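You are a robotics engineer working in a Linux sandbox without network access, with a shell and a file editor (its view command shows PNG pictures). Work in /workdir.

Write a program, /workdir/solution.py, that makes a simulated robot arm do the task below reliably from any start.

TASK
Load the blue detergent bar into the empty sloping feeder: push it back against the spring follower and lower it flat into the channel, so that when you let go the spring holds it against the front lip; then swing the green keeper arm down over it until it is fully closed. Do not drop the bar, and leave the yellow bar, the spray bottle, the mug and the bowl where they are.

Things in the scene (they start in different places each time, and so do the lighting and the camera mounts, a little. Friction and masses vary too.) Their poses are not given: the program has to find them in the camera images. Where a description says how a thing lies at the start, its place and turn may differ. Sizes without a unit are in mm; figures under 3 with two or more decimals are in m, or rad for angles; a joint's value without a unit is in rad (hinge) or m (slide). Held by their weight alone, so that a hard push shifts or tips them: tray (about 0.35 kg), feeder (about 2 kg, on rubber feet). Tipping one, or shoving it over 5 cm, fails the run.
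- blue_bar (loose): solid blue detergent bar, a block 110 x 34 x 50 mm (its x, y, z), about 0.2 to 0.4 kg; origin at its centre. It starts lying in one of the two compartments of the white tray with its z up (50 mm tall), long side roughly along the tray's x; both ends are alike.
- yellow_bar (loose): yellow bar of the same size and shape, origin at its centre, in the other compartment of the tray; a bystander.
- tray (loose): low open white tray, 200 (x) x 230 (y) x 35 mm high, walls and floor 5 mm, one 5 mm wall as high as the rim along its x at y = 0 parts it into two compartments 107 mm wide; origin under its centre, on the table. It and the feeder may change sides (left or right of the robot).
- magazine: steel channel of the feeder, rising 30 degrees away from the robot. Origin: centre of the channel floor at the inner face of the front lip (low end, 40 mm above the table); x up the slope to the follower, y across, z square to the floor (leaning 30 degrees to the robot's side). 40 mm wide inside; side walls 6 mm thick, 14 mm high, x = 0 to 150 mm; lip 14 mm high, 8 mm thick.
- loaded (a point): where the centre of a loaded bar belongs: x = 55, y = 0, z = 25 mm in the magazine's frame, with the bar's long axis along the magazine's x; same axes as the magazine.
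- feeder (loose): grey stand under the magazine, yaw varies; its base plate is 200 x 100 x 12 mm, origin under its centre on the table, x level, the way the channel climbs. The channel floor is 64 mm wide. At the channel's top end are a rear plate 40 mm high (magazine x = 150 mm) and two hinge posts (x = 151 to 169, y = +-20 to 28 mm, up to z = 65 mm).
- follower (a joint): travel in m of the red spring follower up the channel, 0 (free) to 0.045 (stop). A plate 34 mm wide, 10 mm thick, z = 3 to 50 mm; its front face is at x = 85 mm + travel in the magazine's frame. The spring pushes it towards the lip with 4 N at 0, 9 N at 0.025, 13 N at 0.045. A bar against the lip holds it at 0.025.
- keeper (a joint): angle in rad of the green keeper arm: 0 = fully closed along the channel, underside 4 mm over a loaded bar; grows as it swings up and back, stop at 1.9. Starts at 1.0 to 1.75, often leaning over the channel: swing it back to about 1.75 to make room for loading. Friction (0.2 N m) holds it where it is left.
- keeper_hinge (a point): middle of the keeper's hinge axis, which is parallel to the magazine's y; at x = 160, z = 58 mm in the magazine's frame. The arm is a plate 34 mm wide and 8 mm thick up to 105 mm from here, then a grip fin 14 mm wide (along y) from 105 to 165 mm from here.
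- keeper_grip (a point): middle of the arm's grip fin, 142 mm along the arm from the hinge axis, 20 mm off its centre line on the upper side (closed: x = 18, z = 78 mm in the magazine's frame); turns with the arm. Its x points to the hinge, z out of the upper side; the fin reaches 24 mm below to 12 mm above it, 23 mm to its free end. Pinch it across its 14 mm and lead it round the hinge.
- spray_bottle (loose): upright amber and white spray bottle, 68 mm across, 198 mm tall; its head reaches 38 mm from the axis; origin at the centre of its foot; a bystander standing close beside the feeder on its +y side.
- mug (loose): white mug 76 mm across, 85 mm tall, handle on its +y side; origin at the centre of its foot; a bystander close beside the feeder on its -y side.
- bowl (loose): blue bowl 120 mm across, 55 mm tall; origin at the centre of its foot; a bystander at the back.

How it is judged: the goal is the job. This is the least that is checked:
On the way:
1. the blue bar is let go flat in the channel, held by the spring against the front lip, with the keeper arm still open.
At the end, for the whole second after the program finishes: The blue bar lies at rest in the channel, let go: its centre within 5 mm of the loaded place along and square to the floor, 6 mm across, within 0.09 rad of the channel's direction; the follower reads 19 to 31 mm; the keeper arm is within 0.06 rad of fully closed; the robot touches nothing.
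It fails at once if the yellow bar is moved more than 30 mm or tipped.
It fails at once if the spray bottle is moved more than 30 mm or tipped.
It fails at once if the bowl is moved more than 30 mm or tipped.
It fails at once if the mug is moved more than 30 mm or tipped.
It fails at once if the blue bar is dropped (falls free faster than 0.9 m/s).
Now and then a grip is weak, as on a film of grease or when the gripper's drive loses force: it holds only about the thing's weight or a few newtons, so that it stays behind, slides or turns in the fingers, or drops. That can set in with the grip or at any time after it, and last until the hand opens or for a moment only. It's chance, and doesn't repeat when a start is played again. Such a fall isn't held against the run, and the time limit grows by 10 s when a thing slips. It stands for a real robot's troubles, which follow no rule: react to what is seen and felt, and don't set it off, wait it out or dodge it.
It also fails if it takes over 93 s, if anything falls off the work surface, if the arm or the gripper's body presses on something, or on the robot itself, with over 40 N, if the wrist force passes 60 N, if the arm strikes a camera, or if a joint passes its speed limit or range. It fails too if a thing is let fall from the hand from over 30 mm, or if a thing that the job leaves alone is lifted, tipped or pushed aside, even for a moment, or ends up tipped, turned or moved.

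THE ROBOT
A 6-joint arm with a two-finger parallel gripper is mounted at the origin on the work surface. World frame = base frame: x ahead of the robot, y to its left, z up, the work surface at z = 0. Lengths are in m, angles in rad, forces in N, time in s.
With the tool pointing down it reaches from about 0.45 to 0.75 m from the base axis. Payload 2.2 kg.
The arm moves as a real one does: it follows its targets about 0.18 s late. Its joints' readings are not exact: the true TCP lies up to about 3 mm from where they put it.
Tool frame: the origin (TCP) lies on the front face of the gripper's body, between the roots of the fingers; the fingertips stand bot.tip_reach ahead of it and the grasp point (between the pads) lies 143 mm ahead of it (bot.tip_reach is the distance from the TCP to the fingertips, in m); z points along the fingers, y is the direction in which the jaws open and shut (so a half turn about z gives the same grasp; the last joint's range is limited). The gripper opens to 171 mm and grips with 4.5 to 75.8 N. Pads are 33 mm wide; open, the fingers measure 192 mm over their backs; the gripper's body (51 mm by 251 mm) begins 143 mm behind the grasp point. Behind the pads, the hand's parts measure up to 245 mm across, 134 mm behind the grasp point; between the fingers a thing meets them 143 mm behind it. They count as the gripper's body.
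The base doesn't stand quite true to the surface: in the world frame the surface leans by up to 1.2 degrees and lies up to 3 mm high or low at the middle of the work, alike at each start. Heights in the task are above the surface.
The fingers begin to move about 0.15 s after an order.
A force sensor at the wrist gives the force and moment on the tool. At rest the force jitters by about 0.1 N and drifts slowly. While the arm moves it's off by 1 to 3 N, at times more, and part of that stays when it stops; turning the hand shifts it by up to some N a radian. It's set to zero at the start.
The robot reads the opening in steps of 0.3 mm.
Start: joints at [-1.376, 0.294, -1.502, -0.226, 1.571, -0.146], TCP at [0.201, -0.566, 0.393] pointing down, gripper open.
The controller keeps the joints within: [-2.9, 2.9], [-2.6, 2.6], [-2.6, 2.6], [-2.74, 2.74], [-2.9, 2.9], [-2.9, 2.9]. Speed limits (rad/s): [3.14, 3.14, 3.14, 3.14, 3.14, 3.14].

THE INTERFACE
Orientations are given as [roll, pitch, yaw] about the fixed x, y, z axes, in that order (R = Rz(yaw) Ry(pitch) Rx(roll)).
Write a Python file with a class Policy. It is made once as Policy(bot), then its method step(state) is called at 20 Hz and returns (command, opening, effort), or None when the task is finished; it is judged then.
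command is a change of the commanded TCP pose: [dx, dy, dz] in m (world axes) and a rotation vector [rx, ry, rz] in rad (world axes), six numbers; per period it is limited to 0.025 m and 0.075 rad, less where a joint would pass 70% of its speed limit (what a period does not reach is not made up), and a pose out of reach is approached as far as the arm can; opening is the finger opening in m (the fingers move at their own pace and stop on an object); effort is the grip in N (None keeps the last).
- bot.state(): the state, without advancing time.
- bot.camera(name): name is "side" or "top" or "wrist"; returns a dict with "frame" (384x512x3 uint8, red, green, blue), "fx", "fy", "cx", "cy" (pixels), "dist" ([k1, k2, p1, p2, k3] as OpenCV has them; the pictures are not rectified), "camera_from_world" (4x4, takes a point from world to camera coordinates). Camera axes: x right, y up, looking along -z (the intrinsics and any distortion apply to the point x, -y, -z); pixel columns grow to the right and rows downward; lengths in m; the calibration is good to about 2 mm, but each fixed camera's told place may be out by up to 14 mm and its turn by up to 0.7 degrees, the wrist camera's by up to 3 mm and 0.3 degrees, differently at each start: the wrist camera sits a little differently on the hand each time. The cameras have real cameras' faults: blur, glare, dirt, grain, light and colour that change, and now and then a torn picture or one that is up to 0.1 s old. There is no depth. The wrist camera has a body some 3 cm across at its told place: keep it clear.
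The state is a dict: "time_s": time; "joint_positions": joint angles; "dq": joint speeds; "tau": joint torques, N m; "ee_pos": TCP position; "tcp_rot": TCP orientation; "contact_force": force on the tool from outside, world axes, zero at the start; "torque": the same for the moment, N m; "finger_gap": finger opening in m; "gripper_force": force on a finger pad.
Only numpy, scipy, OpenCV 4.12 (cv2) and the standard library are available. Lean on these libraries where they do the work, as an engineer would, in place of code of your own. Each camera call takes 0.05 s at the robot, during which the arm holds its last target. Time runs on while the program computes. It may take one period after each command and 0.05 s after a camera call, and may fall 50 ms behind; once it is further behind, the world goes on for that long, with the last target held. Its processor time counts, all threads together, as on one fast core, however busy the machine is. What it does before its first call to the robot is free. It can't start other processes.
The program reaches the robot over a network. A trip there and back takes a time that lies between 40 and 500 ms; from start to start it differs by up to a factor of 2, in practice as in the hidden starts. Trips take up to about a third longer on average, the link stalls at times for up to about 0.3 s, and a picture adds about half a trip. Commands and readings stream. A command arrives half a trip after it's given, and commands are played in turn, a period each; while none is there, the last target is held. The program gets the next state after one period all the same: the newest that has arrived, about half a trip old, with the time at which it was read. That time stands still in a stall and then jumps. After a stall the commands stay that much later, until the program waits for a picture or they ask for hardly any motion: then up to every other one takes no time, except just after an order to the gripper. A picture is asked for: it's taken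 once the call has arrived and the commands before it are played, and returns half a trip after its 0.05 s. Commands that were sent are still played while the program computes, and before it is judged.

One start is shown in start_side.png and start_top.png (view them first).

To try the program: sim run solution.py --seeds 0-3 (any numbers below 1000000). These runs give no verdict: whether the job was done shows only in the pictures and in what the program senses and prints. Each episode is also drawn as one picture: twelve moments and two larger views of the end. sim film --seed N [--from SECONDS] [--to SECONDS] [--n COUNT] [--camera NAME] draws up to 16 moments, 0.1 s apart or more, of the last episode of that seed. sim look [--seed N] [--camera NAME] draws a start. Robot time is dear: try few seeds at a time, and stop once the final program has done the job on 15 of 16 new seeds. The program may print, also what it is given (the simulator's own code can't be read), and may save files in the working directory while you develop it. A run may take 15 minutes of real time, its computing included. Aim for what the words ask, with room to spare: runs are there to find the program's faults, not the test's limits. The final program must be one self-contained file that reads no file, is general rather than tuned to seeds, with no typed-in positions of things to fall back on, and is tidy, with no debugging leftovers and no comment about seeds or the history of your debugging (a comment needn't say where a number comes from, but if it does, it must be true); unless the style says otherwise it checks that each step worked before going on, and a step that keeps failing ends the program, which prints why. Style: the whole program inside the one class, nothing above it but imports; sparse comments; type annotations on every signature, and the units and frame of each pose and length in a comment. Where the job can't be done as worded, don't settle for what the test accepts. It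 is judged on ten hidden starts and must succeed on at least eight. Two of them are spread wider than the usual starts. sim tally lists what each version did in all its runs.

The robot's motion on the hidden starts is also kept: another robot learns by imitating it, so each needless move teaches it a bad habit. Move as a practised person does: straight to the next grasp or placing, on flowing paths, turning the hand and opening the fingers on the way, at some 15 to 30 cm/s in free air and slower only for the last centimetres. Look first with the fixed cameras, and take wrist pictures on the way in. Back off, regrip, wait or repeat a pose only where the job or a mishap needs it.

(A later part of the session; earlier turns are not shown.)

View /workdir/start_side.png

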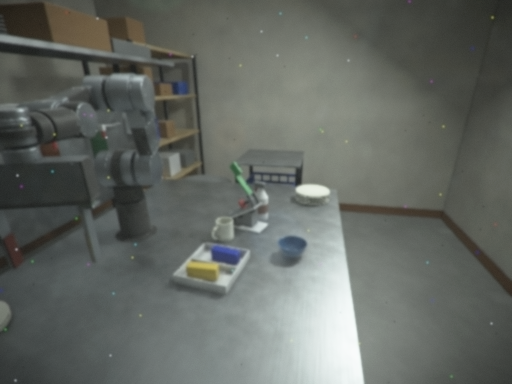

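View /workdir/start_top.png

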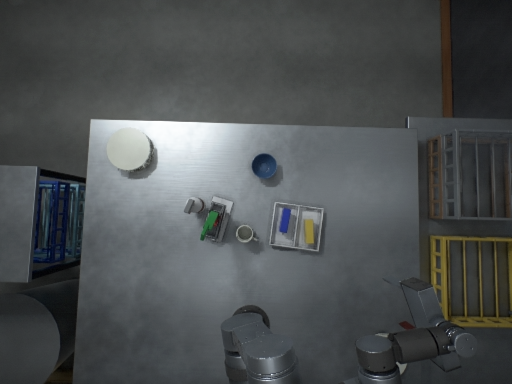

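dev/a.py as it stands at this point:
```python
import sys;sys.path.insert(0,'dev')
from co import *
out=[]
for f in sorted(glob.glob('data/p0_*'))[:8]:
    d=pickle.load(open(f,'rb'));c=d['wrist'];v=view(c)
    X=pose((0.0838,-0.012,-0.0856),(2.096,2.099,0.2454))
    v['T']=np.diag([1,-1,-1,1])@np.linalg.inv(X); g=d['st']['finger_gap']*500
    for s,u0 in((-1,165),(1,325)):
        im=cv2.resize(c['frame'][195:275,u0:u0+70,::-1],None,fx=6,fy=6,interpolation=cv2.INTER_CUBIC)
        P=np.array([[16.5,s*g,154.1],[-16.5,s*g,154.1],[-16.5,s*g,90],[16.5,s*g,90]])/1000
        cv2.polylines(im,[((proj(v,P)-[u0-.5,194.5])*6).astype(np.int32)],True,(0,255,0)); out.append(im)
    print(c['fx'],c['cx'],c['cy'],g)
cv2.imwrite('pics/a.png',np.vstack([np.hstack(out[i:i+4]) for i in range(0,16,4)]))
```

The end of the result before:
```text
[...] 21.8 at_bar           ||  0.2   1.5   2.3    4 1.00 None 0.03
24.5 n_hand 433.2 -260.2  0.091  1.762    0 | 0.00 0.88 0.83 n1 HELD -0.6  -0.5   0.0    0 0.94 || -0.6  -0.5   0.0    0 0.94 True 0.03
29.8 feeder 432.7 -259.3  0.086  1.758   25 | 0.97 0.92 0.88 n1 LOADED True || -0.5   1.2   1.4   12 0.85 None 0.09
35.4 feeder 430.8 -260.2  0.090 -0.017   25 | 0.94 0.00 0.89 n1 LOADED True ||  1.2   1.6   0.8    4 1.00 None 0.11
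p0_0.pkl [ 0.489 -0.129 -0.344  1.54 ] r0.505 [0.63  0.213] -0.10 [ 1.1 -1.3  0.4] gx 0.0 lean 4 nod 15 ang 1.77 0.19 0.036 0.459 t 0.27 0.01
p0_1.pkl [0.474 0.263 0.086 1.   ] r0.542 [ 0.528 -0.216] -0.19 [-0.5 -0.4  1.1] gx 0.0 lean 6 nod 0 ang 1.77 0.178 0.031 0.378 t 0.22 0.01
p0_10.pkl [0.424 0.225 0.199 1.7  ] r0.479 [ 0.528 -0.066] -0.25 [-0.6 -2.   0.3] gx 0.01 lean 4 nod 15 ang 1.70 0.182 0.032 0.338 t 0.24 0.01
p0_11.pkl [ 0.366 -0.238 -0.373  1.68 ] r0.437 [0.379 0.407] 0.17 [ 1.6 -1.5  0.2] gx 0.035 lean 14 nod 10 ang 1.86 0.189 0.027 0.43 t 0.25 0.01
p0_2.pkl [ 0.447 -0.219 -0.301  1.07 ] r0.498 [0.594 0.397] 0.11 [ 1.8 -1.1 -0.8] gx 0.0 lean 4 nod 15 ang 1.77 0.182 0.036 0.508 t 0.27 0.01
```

```bash
cd /workdir && sim run solution.py --seeds 100-103 2>&1 | cut -c1-170
```

```text
seed 100: ran (33.31 s, 0.24 s of it while the program computed)
  peaks (forces smoothed over 0.04 s; joint_speed as a share of its limit): {'wrist_N': 20.18, 'joint_speed': 0.48}
  printed:
    The grip on the bar gave way.
    Done: the bar is seen 1.6 mm from its place and the keeper at -0.01 rad.
seed 101: ran (22.37 s, 0.4 s of it while the program computed)
  peaks (forces smoothed over 0.04 s; joint_speed as a share of its limit): {'wrist_N': 14.84, 'joint_speed': 0.47}
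  printed:
    Done: the bar is seen 3.6 mm from its place and the keeper at -0.01 rad.
seed 102: ran (29.65 s, 0.23 s of it while the program computed)
  peaks (forces smoothed over 0.04 s; joint_speed as a share of its limit): {'wrist_N': 19.7, 'joint_speed': 0.45}
  printed:
    Done: the bar is seen 3.4 mm from its place and the keeper at -0.02 rad.
seed 103: ran (28.93 s, 0.21 s of it while the program computed)
  peaks (forces smoothed over 0.04 s; joint_speed as a share of its limit): {'wrist_N': 29.4, 'joint_speed': 0.42}
  printed:
    Done: the bar is seen 1.0 mm from its place and the keeper at -0.00 rad.
seed 100 drawn, picture: /workdir/pics/film_56_100.png
seed 101 drawn, picture: /workdir/pics/film_56_101.png
seed 102 drawn, picture: /workdir/pics/film_56_102.png
seed 103 drawn, picture: /workdir/pics/film_56_103.png
4 run
```

```bash
cd /workdir && cat > dev/ends.py <<'E'
import sys,cv2,numpy as np,glob
rows=[]
for s in sys.argv[1:]:
    f=sorted(glob.glob('pics/film_*_%s.png'%s),key=lambda x:int(x.split('_')[1]))[-1];im=cv2.imread(f)
    a=cv2.resize(im[0:225,0:300],(400,300));b=cv2.resize(im[450:675,900:1200],(400,300))
    w=im[675+70:675+300,200:420];w=cv2.resize(w,(287,300));r=np.hstack([a,b,w,cv2.resize(im[675:1125,600:1200],(400,300))]);cv2.putText(r,s,(810,20),0,.7,(0,0,255),2);rows.append(r)
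cv2.imwrite('pics/a.png',np.vstack(rows))
E
python3 dev/ends.py 100 101 102 103
```

View /workdir/pics/a.png

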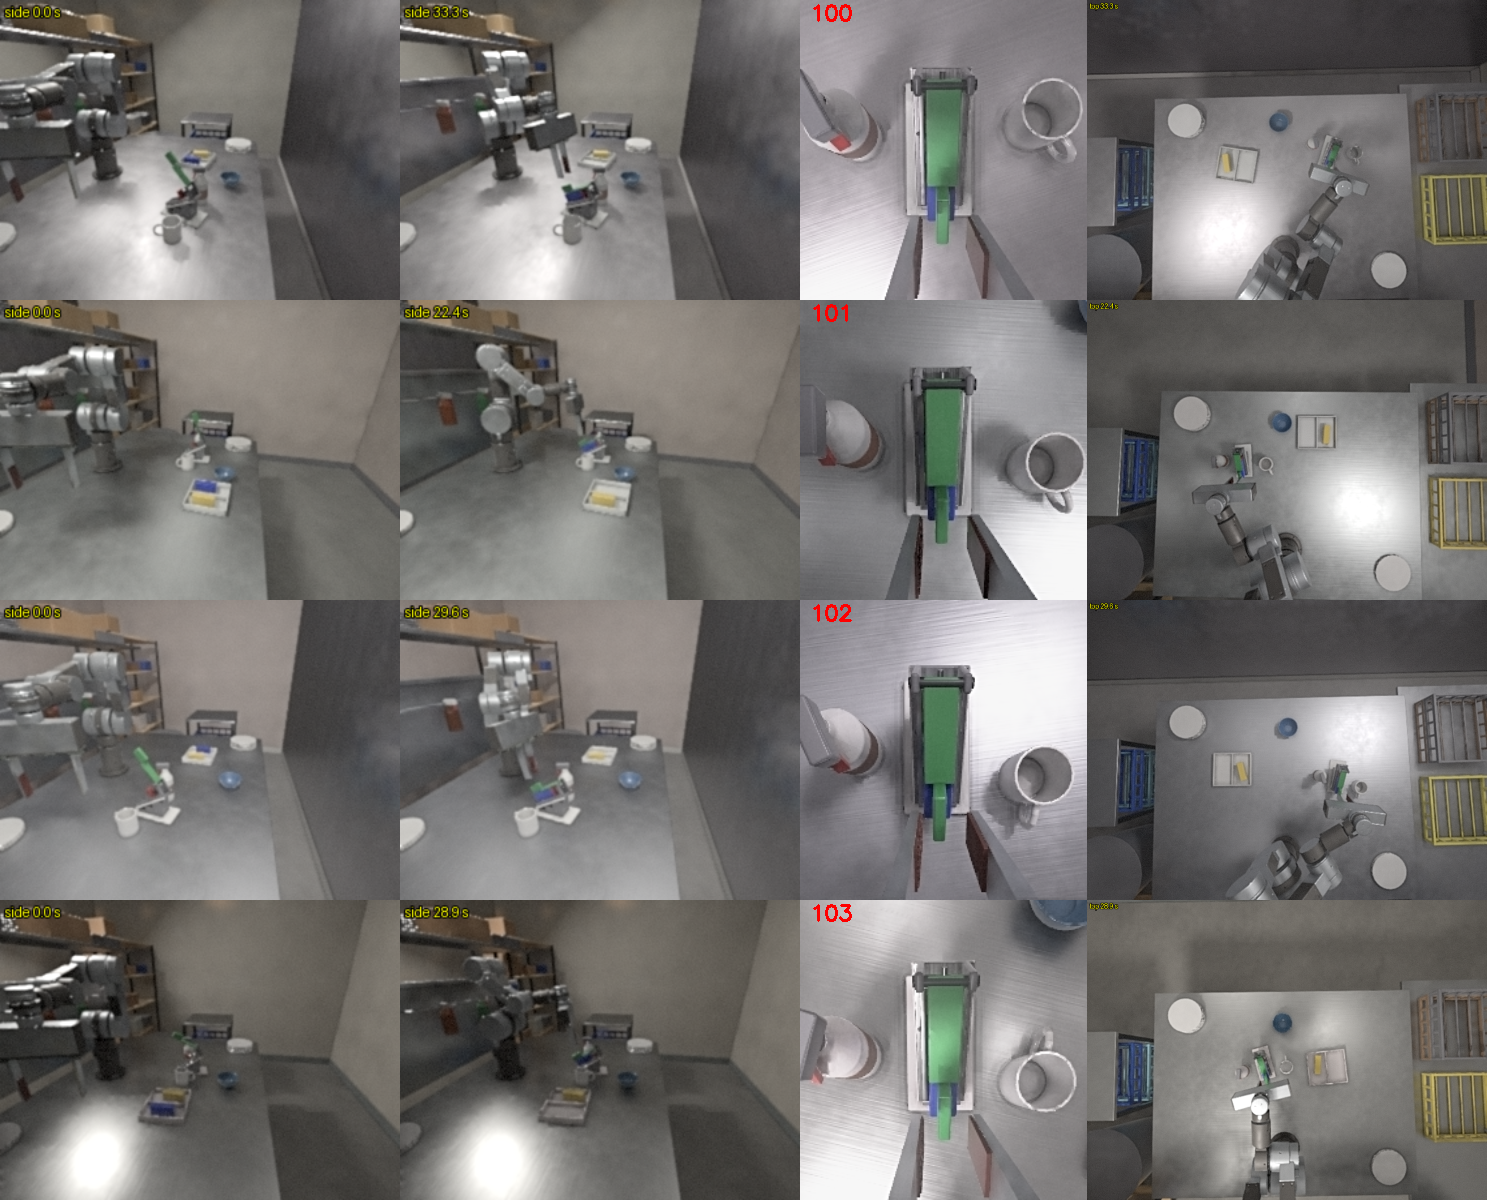

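```bash
cd /workdir && sim run solution.py --seeds 104-107 2>&1 | cut -c1-170 | grep -v drawn; python3 dev/ends.py 104 105 106 107
```

View /workdir/pics/a.png

```text
seed 104: ran (27.38 s, 0.3 s of it while the program computed)
  peaks (forces smoothed over 0.04 s; joint_speed as a share of its limit): {'wrist_N': 25.0, 'joint_speed': 0.47}
  printed:
    Done: the bar is seen 2.2 mm from its place and the keeper at -0.02 rad.
seed 105: ran (29.49 s, 0.23 s of it while the program computed)
  peaks (forces smoothed over 0.04 s; joint_speed as a share of its limit): {'wrist_N': 15.25, 'joint_speed': 0.48}
  printed:
    Done: the bar is seen 2.7 mm from its place and the keeper at -0.01 rad.
seed 106: ran (20.97 s, 0.21 s of it while the program computed)
  peaks (forces smoothed over 0.04 s; joint_speed as a share of its limit): {'wrist_N': 15.33, 'joint_speed': 0.4}
  printed:
    Done: the bar is seen 2.5 mm from its place and the keeper at -0.03 rad.
seed 107: ran (28.62 s, 0.24 s of it while the program computed)
  peaks (forces smoothed over 0.04 s; joint_speed as a share of its limit): {'wrist_N': 14.16, 'joint_speed': 0.46}
  printed:
    Done: the bar is seen 1.0 mm from its place and the keeper at -0.01 rad.
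4 run
```

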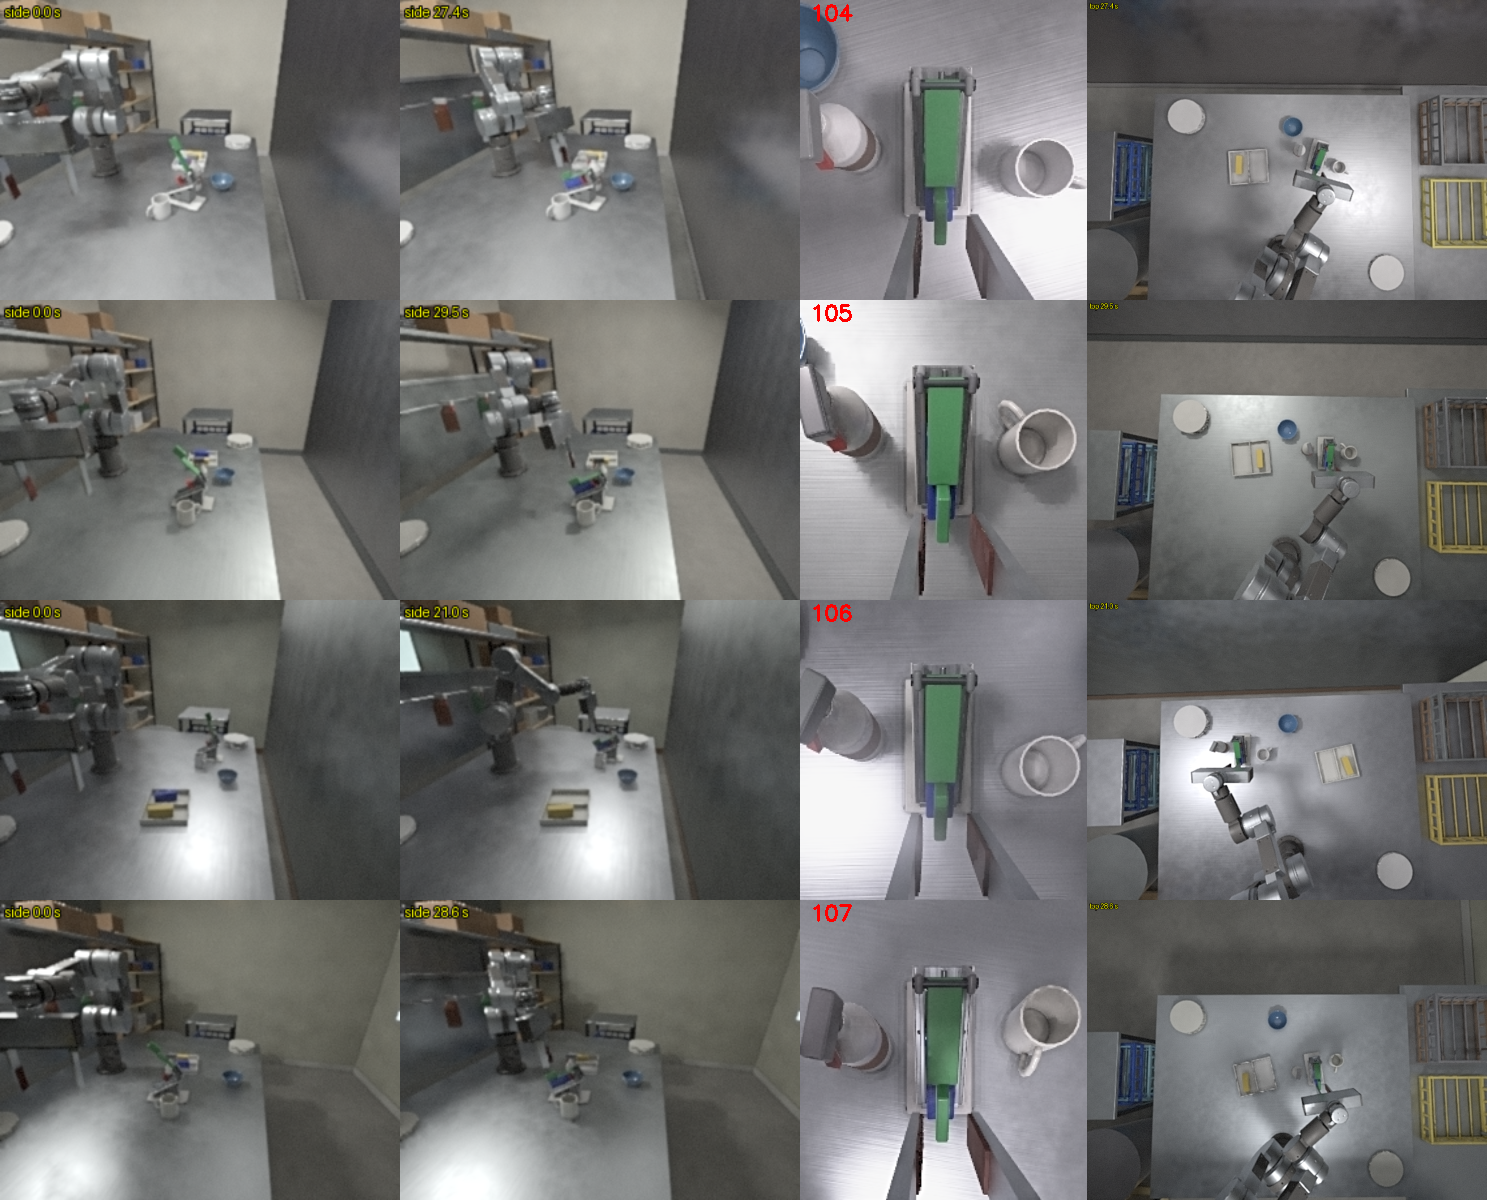

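```bash
cd /workdir && sim run solution.py --seeds 108-111 2>&1 | cut -c1-170 | grep -v drawn; python3 dev/ends.py 108 109 110 111
```

View /workdir/pics/a.png

```text
seed 108: ran (27.17 s, 0.24 s of it while the program computed)
  peaks (forces smoothed over 0.04 s; joint_speed as a share of its limit): {'wrist_N': 21.5, 'joint_speed': 0.48}
  printed:
    Done: the bar is seen 5.1 mm from its place and the keeper at -0.04 rad.
seed 109: ran (29.27 s, 0.2 s of it while the program computed)
  peaks (forces smoothed over 0.04 s; joint_speed as a share of its limit): {'wrist_N': 15.02, 'joint_speed': 0.46}
  printed:
    Done: the bar is seen 1.8 mm from its place and the keeper at -0.02 rad.
seed 110: ran (31.1 s, 0.2 s of it while the program computed)
  peaks (forces smoothed over 0.04 s; joint_speed as a share of its limit): {'wrist_N': 15.55, 'joint_speed': 0.45}
  printed:
    Done: the bar is seen 1.7 mm from its place and the keeper at -0.02 rad.
seed 111: ran (28.96 s, 0.23 s of it while the program computed)
  peaks (forces smoothed over 0.04 s; joint_speed as a share of its limit): {'wrist_N': 18.72, 'joint_speed': 0.43}
  printed:
    Done: the bar is seen 1.5 mm from its place and the keeper at -0.01 rad.
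4 run
```

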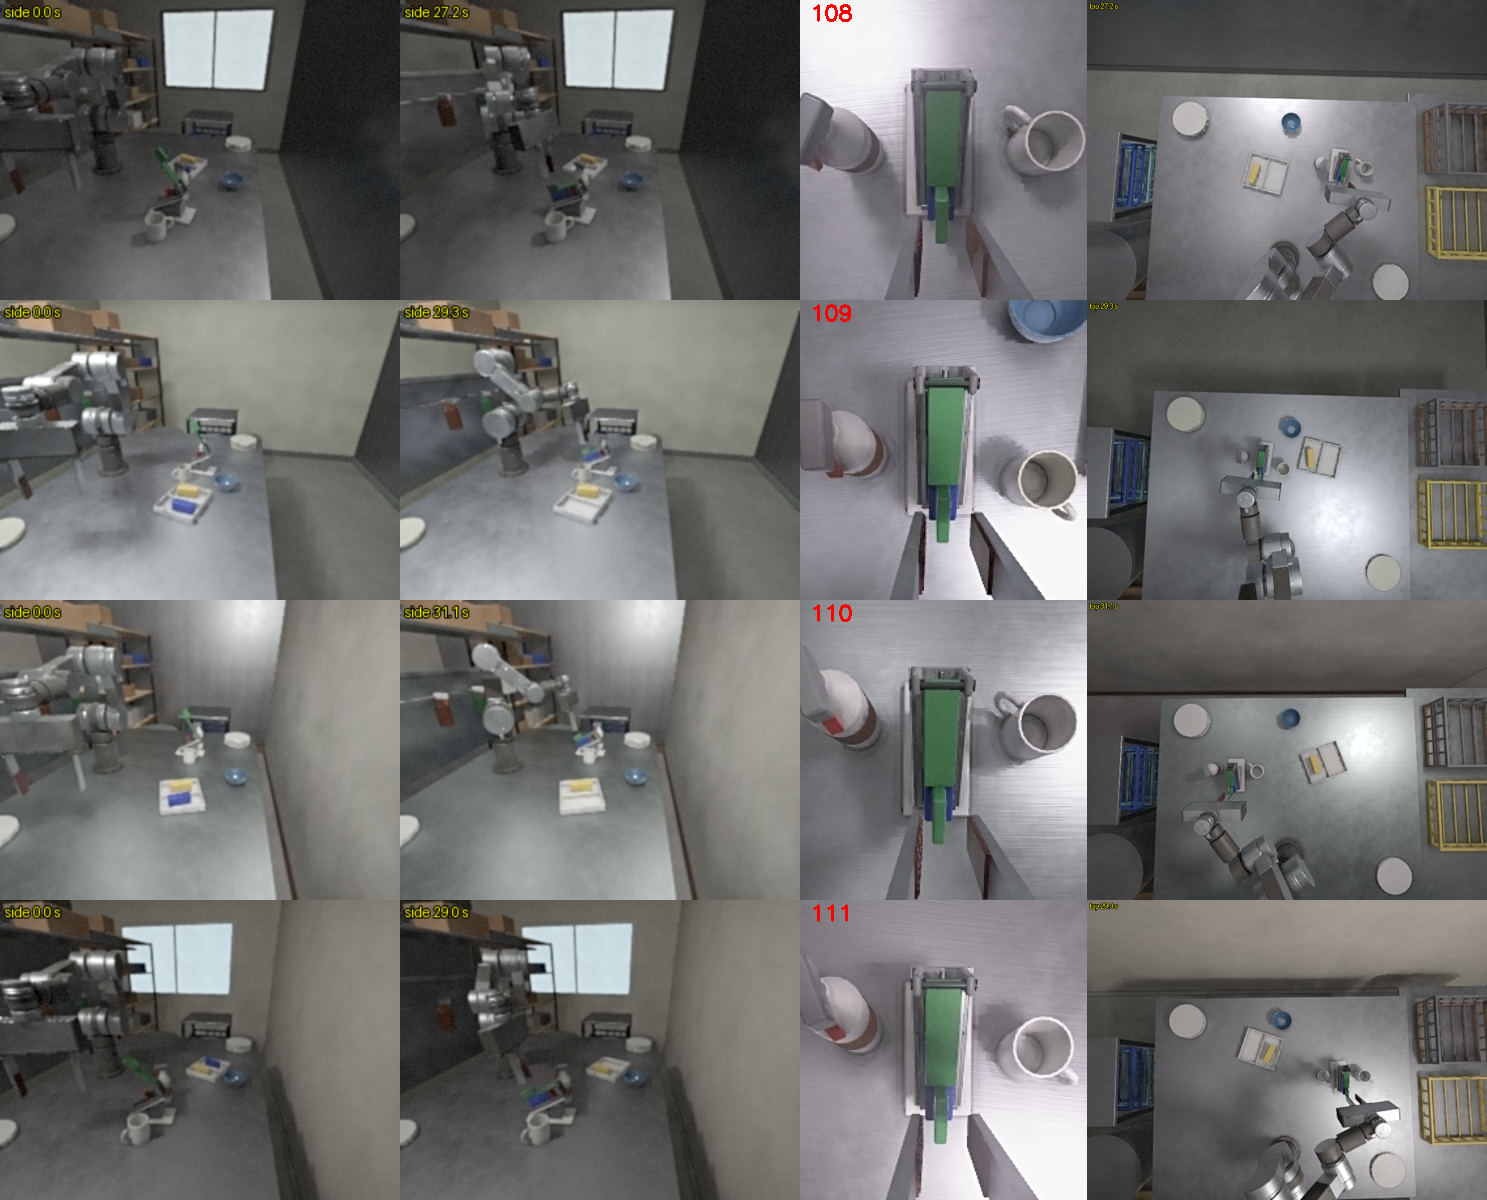

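```bash
cd /workdir && sim run solution.py --seeds 112-115 2>&1 | cut -c1-170 | grep -v drawn; python3 dev/ends.py 112 113 114 115; sim film --seed 108 --from 19.5 --to 27.1 --n 4 --camera wrist
```

View /workdir/pics/a.png

```text
seed 112: ran (28.38 s, 0.23 s of it while the program computed)
  peaks (forces smoothed over 0.04 s; joint_speed as a share of its limit): {'wrist_N': 19.96, 'joint_speed': 0.47}
  printed:
    Done: the bar is seen 2.2 mm from its place and the keeper at -0.00 rad.
seed 113: ran (28.9 s, 0.23 s of it while the program computed)
  peaks (forces smoothed over 0.04 s; joint_speed as a share of its limit): {'wrist_N': 23.62, 'joint_speed': 0.47}
  printed:
    Done: the bar is seen 1.2 mm from its place and the keeper at 0.00 rad.
seed 114: ran (28.82 s, 0.2 s of it while the program computed)
  peaks (forces smoothed over 0.04 s; joint_speed as a share of its limit): {'wrist_N': 25.68, 'joint_speed': 0.46}
  printed:
    Done: the bar is seen 1.9 mm from its place and the keeper at -0.02 rad.
seed 115: ran (29.47 s, 0.37 s of it while the program computed)
  peaks (forces smoothed over 0.04 s; joint_speed as a share of its limit): {'wrist_N': 14.59, 'joint_speed': 0.44}
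  printed:
    Done: the bar is seen 0.6 mm from its place and the keeper at -0.01 rad.
4 run
picture: /workdir/pics/part_2_108.png
```

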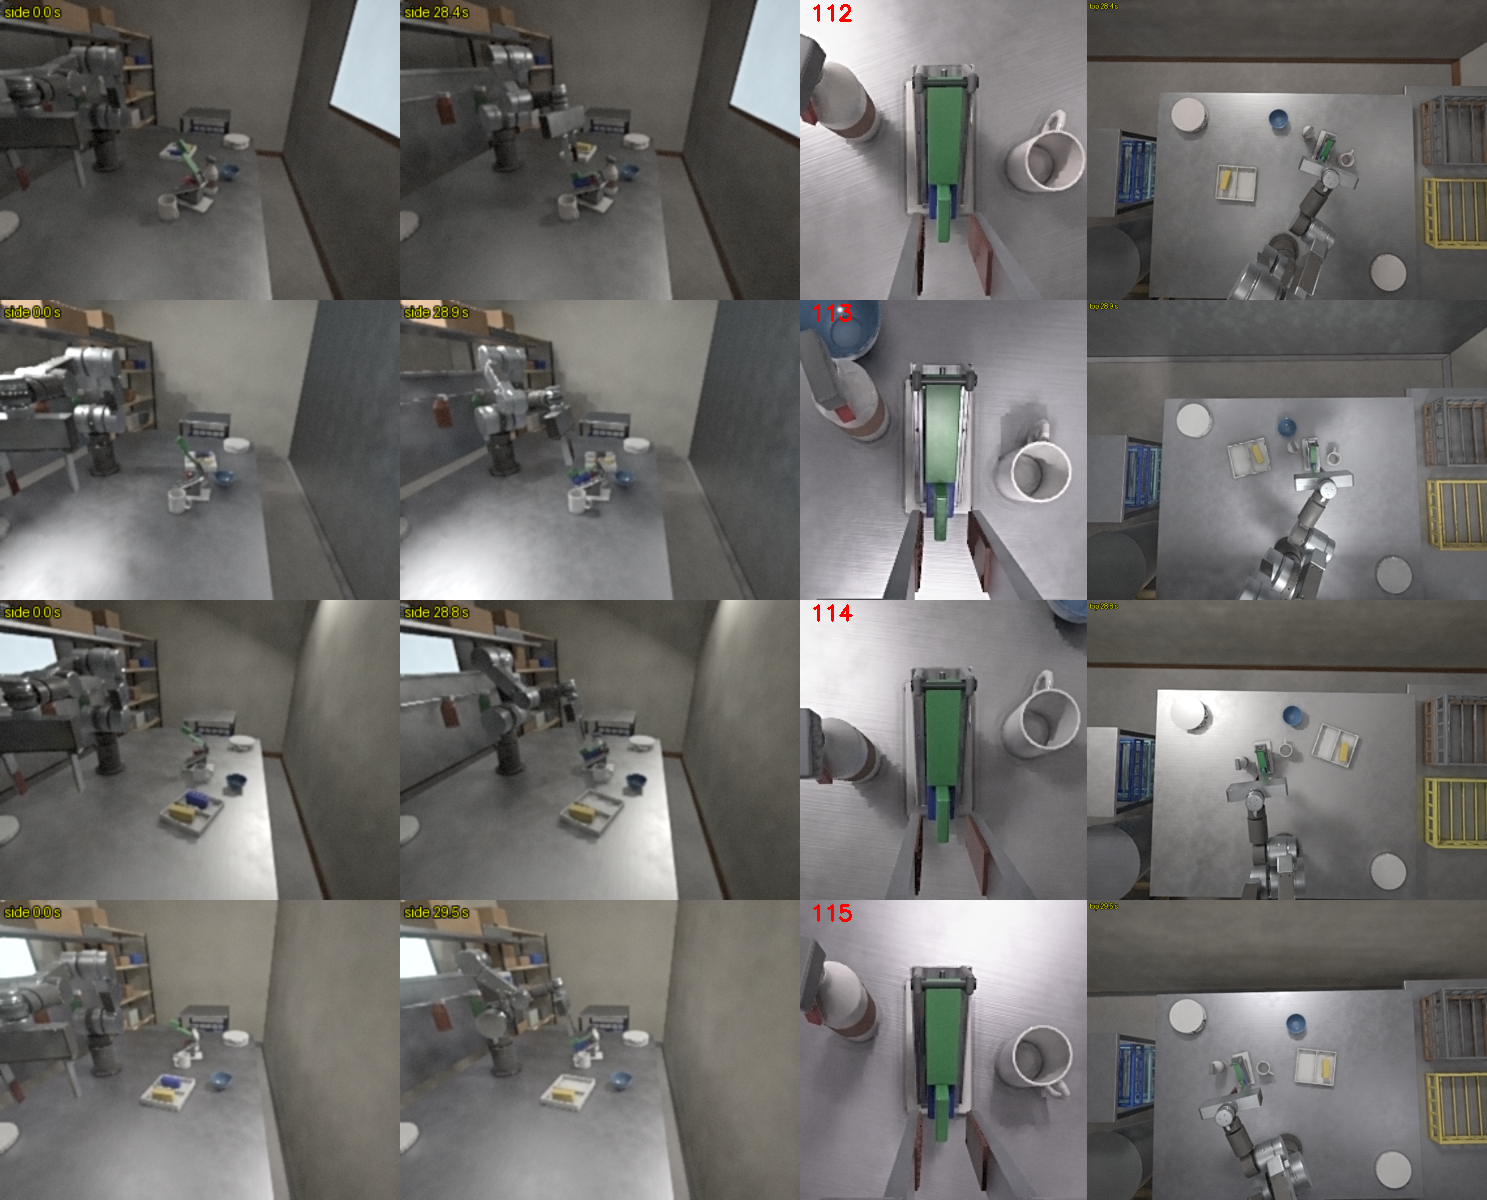

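View /workdir/pics/part_2_108.png

```bash
cd /workdir && sim tally | cut -c1-200 | tail -40; grep -n '#' solution.py | grep -v -- '-----' | cut -c1-150; head -10 solution.py
```

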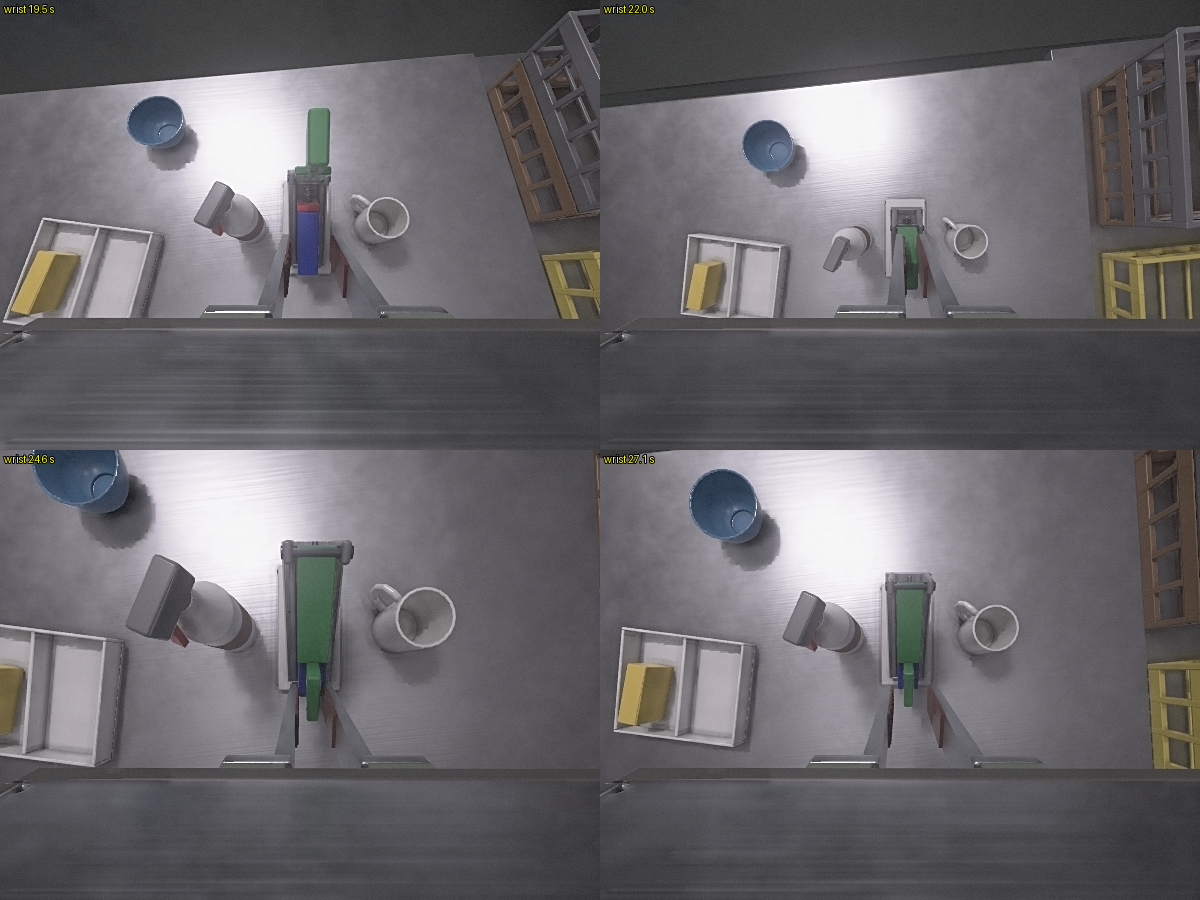

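```text
versions 1-3: 13 runs
version 4, dev/run.py: 1 runs, on seeds 0; peak wrist force 67 N, highest fall 0 mm, largest shift of a thing to be left alone 0 mm
version 5, dev/run.py: 1 runs, on seeds 0; peak wrist force 63 N, highest fall 0 mm, largest shift of a thing to be left alone 0 mm
version 6, dev/run.py: 4 runs, on seeds 0-3; peak wrist force 22 N, highest fall 1 mm, largest shift of a thing to be left alone 0 mm
version 7, dev/run.py: 1 runs, on seeds 1; peak wrist force 21 N, highest fall 0 mm, largest shift of a thing to be left alone 0 mm
version 8, dev/run.py: 4 runs, on seeds 4-7; peak wrist force 0 N, highest fall 0 mm, largest shift of a thing to be left alone 0 mm
version 9, dev/run.py: 4 runs, on seeds 4-7; peak wrist force 30 N, highest fall 0 mm, largest shift of a thing to be left alone 0 mm
version 10, dev/run.py: 8 runs, on seeds 7-14; peak wrist force 61 N, highest fall 0 mm, largest shift of a thing to be left alone 0 mm
version 11, dev/run.py: 4 runs, on seeds 20-23; peak wrist force 20 N, highest fall 0 mm, largest shift of a thing to be left alone 0 mm
version 12, dev/run.py: 4 runs, on seeds 30-33; peak wrist force 22 N, highest fall 7 mm, largest shift of a thing to be left alone 0 mm
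version 13, dev/run.py: 4 runs, on seeds 40-43; peak wrist force 26 N, highest fall 0 mm, largest shift of a thing to be left alone 0 mm
version 14, dev/run.py: 4 runs, on seeds 44-47; peak wrist force 23 N, highest fall 106 mm, largest shift of a thing to be left alone 0 mm
version 15, solution.py as it stands: 16 runs, on seeds 100-115; peak wrist force 29 N, highest fall 0 mm, largest shift of a thing to be left alone 0 mm
21:    Part = tuple[int, np.ndarray]  # kind, 8 corners of a box (m, world)
27:    GREEN, RED, BLUE, GREY, PLAIN = range(5)  # kinds of part; PLAIN ones only hide others
32:    GRASP_DEPTH = 0.143  # m, TCP to grasp point along tool z
33:    START = ((0.20075, -0.56552, 0.39296), -1.2300)  # first TCP target (m, world) and its yaw
34:    MOUNT = ((0.0838, -0.012, -0.2285), (2.0960, 2.0989, 0.2454))  # told camera: m, rotvec, hand frame
35:    SHOULDER, SIDE_LINK, WRIST_LINK, TOOL_LINK = 0.31922, 0.08745, 0.22244, 0.16347  # m, arm links
36:    UPPER_ARM, FOREARM = 0.31466, 0.28718  # m
37:    SPAN = (0.178, 0.585)  # m, shoulder to joint 4, short of the elbow's limit and of full stretch
38:    TABLE = (-0.005, -0.014, -0.012)  # height (m) at world x = 0.55, y = 0; tilt about world x and y
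40:    FAST, MEDIUM, SLOW = 0.28, 0.12, 0.05  # m/s
41:    TURN, JOINT_SPEED = 0.9, 1.5  # rad/s
42:    BAR_GRIP, FIN_GRIP = 25.0, 8.0  # N, light enough for the pads to slide before a jam does harm
43:    NODS = np.radians((0, 5, 10, 15))  # nose-down pitches the bar may be brought in with
44:    BAR_GAP, FIN_GAP = 0.046, 0.040  # m, finger openings on the way in and out
52:        self.target = self.upright(start, self.START[1], 0)  # commanded hand pose (m, world)
53:        self.mount_error = np.zeros(3)  # m, hand frame
55:        self.feeder_known = False  # measured with the wrist camera
56:        self.bar = np.eye(4)  # where the bar was last seen (m, world)
58:        self.held = np.eye(4)  # the gripped bar (m, hand frame)
59:        self.nod = 0.0  # rad, nose-down pitch of the bar on its way into the channel
145:        seen = np.linalg.inv(self.hand()) @ self.bar  # the closing pads centre it and square it up
246:                return -2 * y * axes[:, 1] * (x > 0.084)  # the spring bends the arm sideways too
257:            if self.nose()[2] < 0.01:  # the rim would stop it at 0.014 m
393:        body = [(x, y, -0.134, 1) for x in (-0.026, 0.026) for y in np.linspace(-0.125, 0.125, 6)]  # m, hand frame
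478:        # Commands beyond the joints' speed limits would be cut short, so the timing allows for them.
612:        points, along, inward = np.array(lines).transpose(1, 0, 2)  # m, hand frame
644:                if self.bar_disturbed:  # upright, on its side, or with one end on the tray's rim
778:            y = self.state["finger_gap"] * 500  # mm, hand frame
import itertools
from typing import Any, Callable, Generator, Optional, Sequence

import cv2
import numpy as np
from scipy.ndimage import convolve1d, map_coordinates
from scipy.optimize import least_squares
from scipy.spatial.transform import Rotation, Slerp
```

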